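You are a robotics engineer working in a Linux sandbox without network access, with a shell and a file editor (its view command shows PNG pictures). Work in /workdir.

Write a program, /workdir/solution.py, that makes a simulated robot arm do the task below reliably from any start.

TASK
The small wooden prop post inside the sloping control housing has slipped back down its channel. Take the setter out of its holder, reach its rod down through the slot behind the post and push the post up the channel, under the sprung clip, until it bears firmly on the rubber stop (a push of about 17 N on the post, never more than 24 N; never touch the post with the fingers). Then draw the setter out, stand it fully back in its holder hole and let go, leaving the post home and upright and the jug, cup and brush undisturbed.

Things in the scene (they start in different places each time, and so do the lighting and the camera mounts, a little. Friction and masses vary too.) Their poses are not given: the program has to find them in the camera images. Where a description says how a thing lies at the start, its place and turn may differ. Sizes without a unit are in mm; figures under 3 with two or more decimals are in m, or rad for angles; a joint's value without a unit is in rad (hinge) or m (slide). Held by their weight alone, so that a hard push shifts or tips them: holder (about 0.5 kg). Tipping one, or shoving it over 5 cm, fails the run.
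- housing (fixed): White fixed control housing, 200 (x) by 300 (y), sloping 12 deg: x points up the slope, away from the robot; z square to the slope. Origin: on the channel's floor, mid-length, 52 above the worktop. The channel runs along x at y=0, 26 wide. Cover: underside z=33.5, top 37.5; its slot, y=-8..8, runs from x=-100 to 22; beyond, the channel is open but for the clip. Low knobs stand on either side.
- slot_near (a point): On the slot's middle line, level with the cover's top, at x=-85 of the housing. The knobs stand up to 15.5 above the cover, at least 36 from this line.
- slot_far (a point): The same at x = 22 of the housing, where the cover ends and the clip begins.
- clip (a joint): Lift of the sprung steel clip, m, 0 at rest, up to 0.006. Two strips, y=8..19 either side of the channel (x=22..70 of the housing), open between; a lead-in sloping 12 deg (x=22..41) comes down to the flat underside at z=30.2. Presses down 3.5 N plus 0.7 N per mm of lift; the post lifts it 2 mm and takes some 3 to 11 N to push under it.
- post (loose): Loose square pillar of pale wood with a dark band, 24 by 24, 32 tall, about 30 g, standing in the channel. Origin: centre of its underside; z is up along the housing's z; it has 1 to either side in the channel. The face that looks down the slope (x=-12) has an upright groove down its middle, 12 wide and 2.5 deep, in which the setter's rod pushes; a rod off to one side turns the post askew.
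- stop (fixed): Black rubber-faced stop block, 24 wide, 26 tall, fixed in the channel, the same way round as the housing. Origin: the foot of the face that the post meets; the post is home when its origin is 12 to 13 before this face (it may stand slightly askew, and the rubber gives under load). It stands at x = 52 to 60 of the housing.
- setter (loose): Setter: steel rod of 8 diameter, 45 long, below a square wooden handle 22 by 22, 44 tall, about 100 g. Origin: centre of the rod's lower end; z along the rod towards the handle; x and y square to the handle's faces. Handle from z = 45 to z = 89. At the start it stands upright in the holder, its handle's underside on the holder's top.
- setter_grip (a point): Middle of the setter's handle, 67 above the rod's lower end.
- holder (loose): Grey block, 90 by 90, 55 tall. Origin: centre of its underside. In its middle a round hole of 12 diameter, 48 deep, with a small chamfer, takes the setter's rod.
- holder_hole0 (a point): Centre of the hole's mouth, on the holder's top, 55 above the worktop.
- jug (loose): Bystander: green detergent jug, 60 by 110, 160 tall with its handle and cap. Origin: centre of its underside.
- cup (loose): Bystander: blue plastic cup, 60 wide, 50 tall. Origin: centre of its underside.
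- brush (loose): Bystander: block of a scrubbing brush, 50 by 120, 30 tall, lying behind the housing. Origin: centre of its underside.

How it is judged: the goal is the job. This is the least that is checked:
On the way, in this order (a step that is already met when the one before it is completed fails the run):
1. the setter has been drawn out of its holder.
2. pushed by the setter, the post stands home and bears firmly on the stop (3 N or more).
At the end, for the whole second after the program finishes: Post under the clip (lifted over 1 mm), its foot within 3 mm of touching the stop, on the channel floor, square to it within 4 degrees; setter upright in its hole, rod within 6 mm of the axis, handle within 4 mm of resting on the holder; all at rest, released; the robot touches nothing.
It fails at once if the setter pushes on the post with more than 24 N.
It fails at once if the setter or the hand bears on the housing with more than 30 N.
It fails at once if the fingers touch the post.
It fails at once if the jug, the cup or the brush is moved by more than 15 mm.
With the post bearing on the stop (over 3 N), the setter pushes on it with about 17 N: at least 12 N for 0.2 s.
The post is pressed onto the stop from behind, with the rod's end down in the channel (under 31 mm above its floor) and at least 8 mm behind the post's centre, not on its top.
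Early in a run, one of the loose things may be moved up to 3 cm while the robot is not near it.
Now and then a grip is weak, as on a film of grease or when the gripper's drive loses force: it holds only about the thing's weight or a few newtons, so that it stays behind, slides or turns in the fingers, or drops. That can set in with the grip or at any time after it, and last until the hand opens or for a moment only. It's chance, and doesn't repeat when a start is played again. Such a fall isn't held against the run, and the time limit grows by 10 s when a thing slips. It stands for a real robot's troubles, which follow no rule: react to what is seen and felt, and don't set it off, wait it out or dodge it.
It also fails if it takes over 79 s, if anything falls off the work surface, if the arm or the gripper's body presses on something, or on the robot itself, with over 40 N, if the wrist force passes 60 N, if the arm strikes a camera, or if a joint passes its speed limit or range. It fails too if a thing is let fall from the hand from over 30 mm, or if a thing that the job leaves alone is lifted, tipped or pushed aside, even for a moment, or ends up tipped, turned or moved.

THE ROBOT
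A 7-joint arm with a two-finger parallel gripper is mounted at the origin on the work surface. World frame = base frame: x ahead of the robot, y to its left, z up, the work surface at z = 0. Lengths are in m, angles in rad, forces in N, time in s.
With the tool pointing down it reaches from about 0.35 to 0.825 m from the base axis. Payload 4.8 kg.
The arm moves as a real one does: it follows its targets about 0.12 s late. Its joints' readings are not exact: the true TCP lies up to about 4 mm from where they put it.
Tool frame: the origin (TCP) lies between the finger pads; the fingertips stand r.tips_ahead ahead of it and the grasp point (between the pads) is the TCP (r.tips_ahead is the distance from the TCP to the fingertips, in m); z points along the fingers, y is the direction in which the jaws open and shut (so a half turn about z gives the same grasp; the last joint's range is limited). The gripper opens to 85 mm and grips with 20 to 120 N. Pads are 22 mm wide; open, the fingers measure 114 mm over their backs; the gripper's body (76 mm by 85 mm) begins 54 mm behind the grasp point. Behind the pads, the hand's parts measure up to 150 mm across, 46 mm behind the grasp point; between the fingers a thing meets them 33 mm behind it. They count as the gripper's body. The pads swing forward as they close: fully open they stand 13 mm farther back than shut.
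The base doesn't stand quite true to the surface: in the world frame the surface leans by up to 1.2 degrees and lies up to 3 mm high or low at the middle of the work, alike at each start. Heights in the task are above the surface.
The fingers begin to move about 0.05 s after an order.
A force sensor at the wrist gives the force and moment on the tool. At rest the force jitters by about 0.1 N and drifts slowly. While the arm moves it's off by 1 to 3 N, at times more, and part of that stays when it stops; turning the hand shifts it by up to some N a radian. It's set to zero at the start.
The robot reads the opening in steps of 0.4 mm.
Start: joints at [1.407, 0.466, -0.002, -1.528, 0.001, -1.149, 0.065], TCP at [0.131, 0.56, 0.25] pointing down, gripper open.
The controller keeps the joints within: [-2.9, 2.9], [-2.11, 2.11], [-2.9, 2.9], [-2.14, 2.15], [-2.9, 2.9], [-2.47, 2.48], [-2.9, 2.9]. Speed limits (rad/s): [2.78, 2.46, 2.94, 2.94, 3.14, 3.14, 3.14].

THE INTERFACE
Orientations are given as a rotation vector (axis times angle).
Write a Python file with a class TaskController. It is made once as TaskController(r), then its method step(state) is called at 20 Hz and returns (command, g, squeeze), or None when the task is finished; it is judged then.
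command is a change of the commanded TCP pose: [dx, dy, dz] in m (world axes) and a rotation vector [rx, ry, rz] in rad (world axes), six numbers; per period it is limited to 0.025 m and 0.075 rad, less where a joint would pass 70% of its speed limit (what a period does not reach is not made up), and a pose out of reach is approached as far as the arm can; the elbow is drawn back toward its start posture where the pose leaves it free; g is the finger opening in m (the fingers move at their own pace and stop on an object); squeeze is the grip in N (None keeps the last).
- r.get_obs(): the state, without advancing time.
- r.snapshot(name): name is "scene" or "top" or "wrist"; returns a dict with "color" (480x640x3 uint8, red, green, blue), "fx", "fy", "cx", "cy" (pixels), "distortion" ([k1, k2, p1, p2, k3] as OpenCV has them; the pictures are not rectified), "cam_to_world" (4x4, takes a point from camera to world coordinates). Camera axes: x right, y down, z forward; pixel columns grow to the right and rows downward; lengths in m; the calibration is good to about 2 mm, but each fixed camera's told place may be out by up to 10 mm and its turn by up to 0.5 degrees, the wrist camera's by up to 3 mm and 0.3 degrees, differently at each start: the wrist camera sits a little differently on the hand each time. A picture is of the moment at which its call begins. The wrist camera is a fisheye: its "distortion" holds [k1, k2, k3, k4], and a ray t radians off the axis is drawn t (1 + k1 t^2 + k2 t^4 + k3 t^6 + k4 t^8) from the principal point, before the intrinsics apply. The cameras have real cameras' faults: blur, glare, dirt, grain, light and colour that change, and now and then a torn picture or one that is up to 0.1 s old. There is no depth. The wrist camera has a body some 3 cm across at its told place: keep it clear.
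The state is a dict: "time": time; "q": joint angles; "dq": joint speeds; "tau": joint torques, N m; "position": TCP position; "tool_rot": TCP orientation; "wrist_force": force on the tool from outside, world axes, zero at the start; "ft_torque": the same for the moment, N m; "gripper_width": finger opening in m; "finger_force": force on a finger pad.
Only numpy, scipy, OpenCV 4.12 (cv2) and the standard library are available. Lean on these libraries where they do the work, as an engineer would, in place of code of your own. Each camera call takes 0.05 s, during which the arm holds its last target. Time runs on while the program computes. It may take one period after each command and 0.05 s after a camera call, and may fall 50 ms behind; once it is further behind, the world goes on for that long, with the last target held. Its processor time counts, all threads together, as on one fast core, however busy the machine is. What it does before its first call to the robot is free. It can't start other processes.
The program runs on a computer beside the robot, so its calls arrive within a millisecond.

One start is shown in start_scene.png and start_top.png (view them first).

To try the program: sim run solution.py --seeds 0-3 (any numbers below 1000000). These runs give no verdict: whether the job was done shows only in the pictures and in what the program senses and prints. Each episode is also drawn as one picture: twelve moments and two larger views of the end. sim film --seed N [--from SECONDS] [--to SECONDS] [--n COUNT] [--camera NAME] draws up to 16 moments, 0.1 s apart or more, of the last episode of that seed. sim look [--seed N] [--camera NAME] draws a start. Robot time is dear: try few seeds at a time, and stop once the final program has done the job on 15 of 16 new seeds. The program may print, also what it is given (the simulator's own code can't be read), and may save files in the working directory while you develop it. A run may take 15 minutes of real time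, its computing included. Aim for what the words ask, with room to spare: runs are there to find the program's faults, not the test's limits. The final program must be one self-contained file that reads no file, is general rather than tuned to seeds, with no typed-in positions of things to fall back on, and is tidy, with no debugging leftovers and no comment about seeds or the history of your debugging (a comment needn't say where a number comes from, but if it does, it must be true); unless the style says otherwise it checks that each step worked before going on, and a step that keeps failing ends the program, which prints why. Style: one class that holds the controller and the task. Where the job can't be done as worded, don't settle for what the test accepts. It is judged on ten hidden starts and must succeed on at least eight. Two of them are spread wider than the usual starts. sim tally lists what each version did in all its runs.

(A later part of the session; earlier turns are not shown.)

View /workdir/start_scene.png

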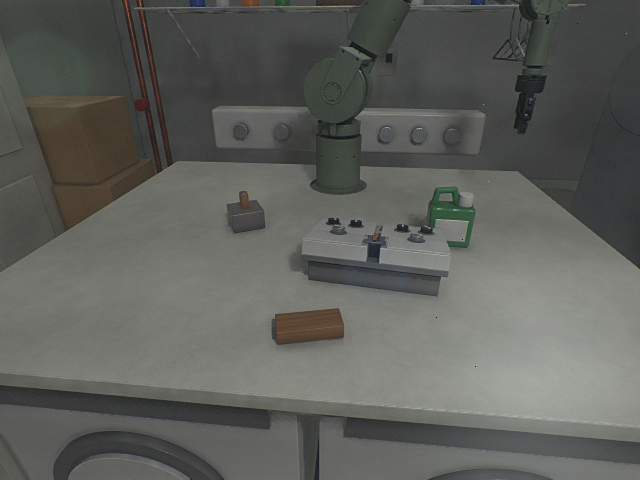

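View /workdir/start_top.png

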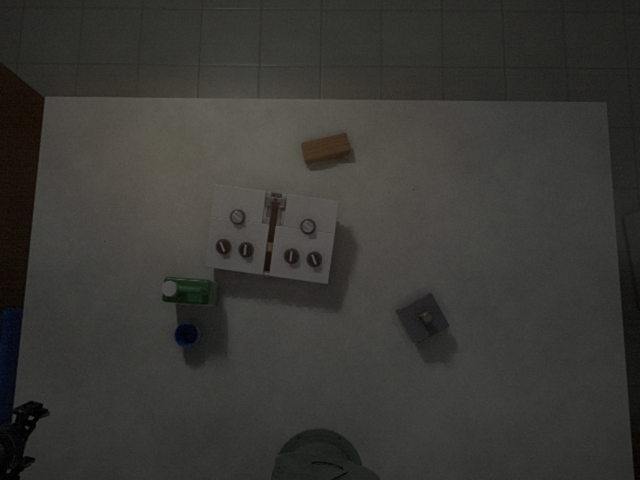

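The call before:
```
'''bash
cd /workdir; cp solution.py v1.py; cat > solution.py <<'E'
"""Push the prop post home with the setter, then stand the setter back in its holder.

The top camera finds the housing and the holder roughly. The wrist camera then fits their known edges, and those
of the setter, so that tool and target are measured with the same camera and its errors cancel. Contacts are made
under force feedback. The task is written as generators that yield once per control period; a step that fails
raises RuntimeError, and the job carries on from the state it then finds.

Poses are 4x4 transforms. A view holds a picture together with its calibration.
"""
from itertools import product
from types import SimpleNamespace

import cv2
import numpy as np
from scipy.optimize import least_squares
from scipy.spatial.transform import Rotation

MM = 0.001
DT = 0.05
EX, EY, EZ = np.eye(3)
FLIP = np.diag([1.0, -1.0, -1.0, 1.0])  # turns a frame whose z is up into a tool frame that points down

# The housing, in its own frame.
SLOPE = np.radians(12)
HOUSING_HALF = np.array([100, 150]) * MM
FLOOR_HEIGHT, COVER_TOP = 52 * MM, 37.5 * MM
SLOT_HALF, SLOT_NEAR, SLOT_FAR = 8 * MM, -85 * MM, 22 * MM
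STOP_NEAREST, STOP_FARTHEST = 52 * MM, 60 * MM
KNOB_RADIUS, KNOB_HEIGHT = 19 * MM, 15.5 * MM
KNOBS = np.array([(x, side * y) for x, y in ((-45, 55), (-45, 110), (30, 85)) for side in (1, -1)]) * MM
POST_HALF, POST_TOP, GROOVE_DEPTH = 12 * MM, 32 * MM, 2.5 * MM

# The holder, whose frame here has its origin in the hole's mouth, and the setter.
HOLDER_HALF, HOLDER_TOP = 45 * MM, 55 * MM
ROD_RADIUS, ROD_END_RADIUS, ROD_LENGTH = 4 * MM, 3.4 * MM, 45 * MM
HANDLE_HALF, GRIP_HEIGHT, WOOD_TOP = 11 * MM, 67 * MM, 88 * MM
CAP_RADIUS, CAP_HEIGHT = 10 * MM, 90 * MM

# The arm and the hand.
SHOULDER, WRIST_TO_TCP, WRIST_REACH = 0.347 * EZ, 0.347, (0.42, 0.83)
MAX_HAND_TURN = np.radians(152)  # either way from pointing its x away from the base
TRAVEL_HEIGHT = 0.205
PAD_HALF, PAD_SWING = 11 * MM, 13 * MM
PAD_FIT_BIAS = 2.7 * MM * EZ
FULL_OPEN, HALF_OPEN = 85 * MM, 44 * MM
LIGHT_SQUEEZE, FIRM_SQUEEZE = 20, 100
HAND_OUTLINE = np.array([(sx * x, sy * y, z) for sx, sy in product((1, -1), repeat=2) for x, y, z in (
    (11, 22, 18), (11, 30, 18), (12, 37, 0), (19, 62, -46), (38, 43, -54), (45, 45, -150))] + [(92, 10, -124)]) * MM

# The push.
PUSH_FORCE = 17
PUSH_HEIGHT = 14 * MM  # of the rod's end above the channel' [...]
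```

View /workdir/m.png

```text
seed 9: ran (38.29 s, 0.19 s of it while the program computed)
  peaks (forces smoothed over 0.04 s; joint_speed as a share of its limit): {'wrist_N': 16.75, 'joint_speed': 0.32}
  printed:
    /workdir/d/run_68890742.pkl
      4.0 housing [504.3 -82.6  57.7] [  8.2 -11.9  -0.1] 1.0
      6.7 holder [ 353.7 -416.    65.3] [26.1  0.1 -0.1] [0.86, 0.86]
      7.9 standing [ -1.7   0.4 -45. ] [-3.  0.  0.] 0.95 0.89
     13.5 held [  2.2  -0.  -69.7] [ 0.  -1.6  0. ] moved 2.08 0.93 [0.83, 0.81] 98.11
     15.8 held [  2.3  -0.  -69.7] [ 0. -2.  0.] moved 0.09 0.83 [0.76, 0.76] 98.09
     15.8 housing [504.5 -83.2  58.8] [  8.3 -11.9  -0.1] 1.0
     25.1 s  pressed with 16.2 N, the post's front at x = 59.6 mm
     25.1 press: F max [16.2   1.21  3.89] err y -0.07 0.9 z -0.68 0.71 y 0.0
     27.5 post [-6.0, -6.5, 46.0]
     27.5 held [  2.3  -0.  -69.7] [ 0. -2. -0.] moved 0.0 0.87 [0.76, 0.79] 98.88
     29.8 held [  2.3  -0.  -69.7] [ 0.  -1.7 -0. ] moved 0.04 0.93 [0.83, 0.83] 98.91
     29.8 holder [ 350.7 -414.    66. ] [26.2  0.1 -0. ] [0.82, 0.82]
     35.3 depth 45.23 [  0.     0.   -46.57] [ 0.53  2.97 13.69]
     36.8 standing [ -0.4   0.2 -45. ] [-1.9  0.   0. ] 0.96 0.85
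     36.8 s  done: the post is home and the setter stands in its holder
seed 9 drawn, picture: /workdir/pics/film_27_9.png
1 run
```

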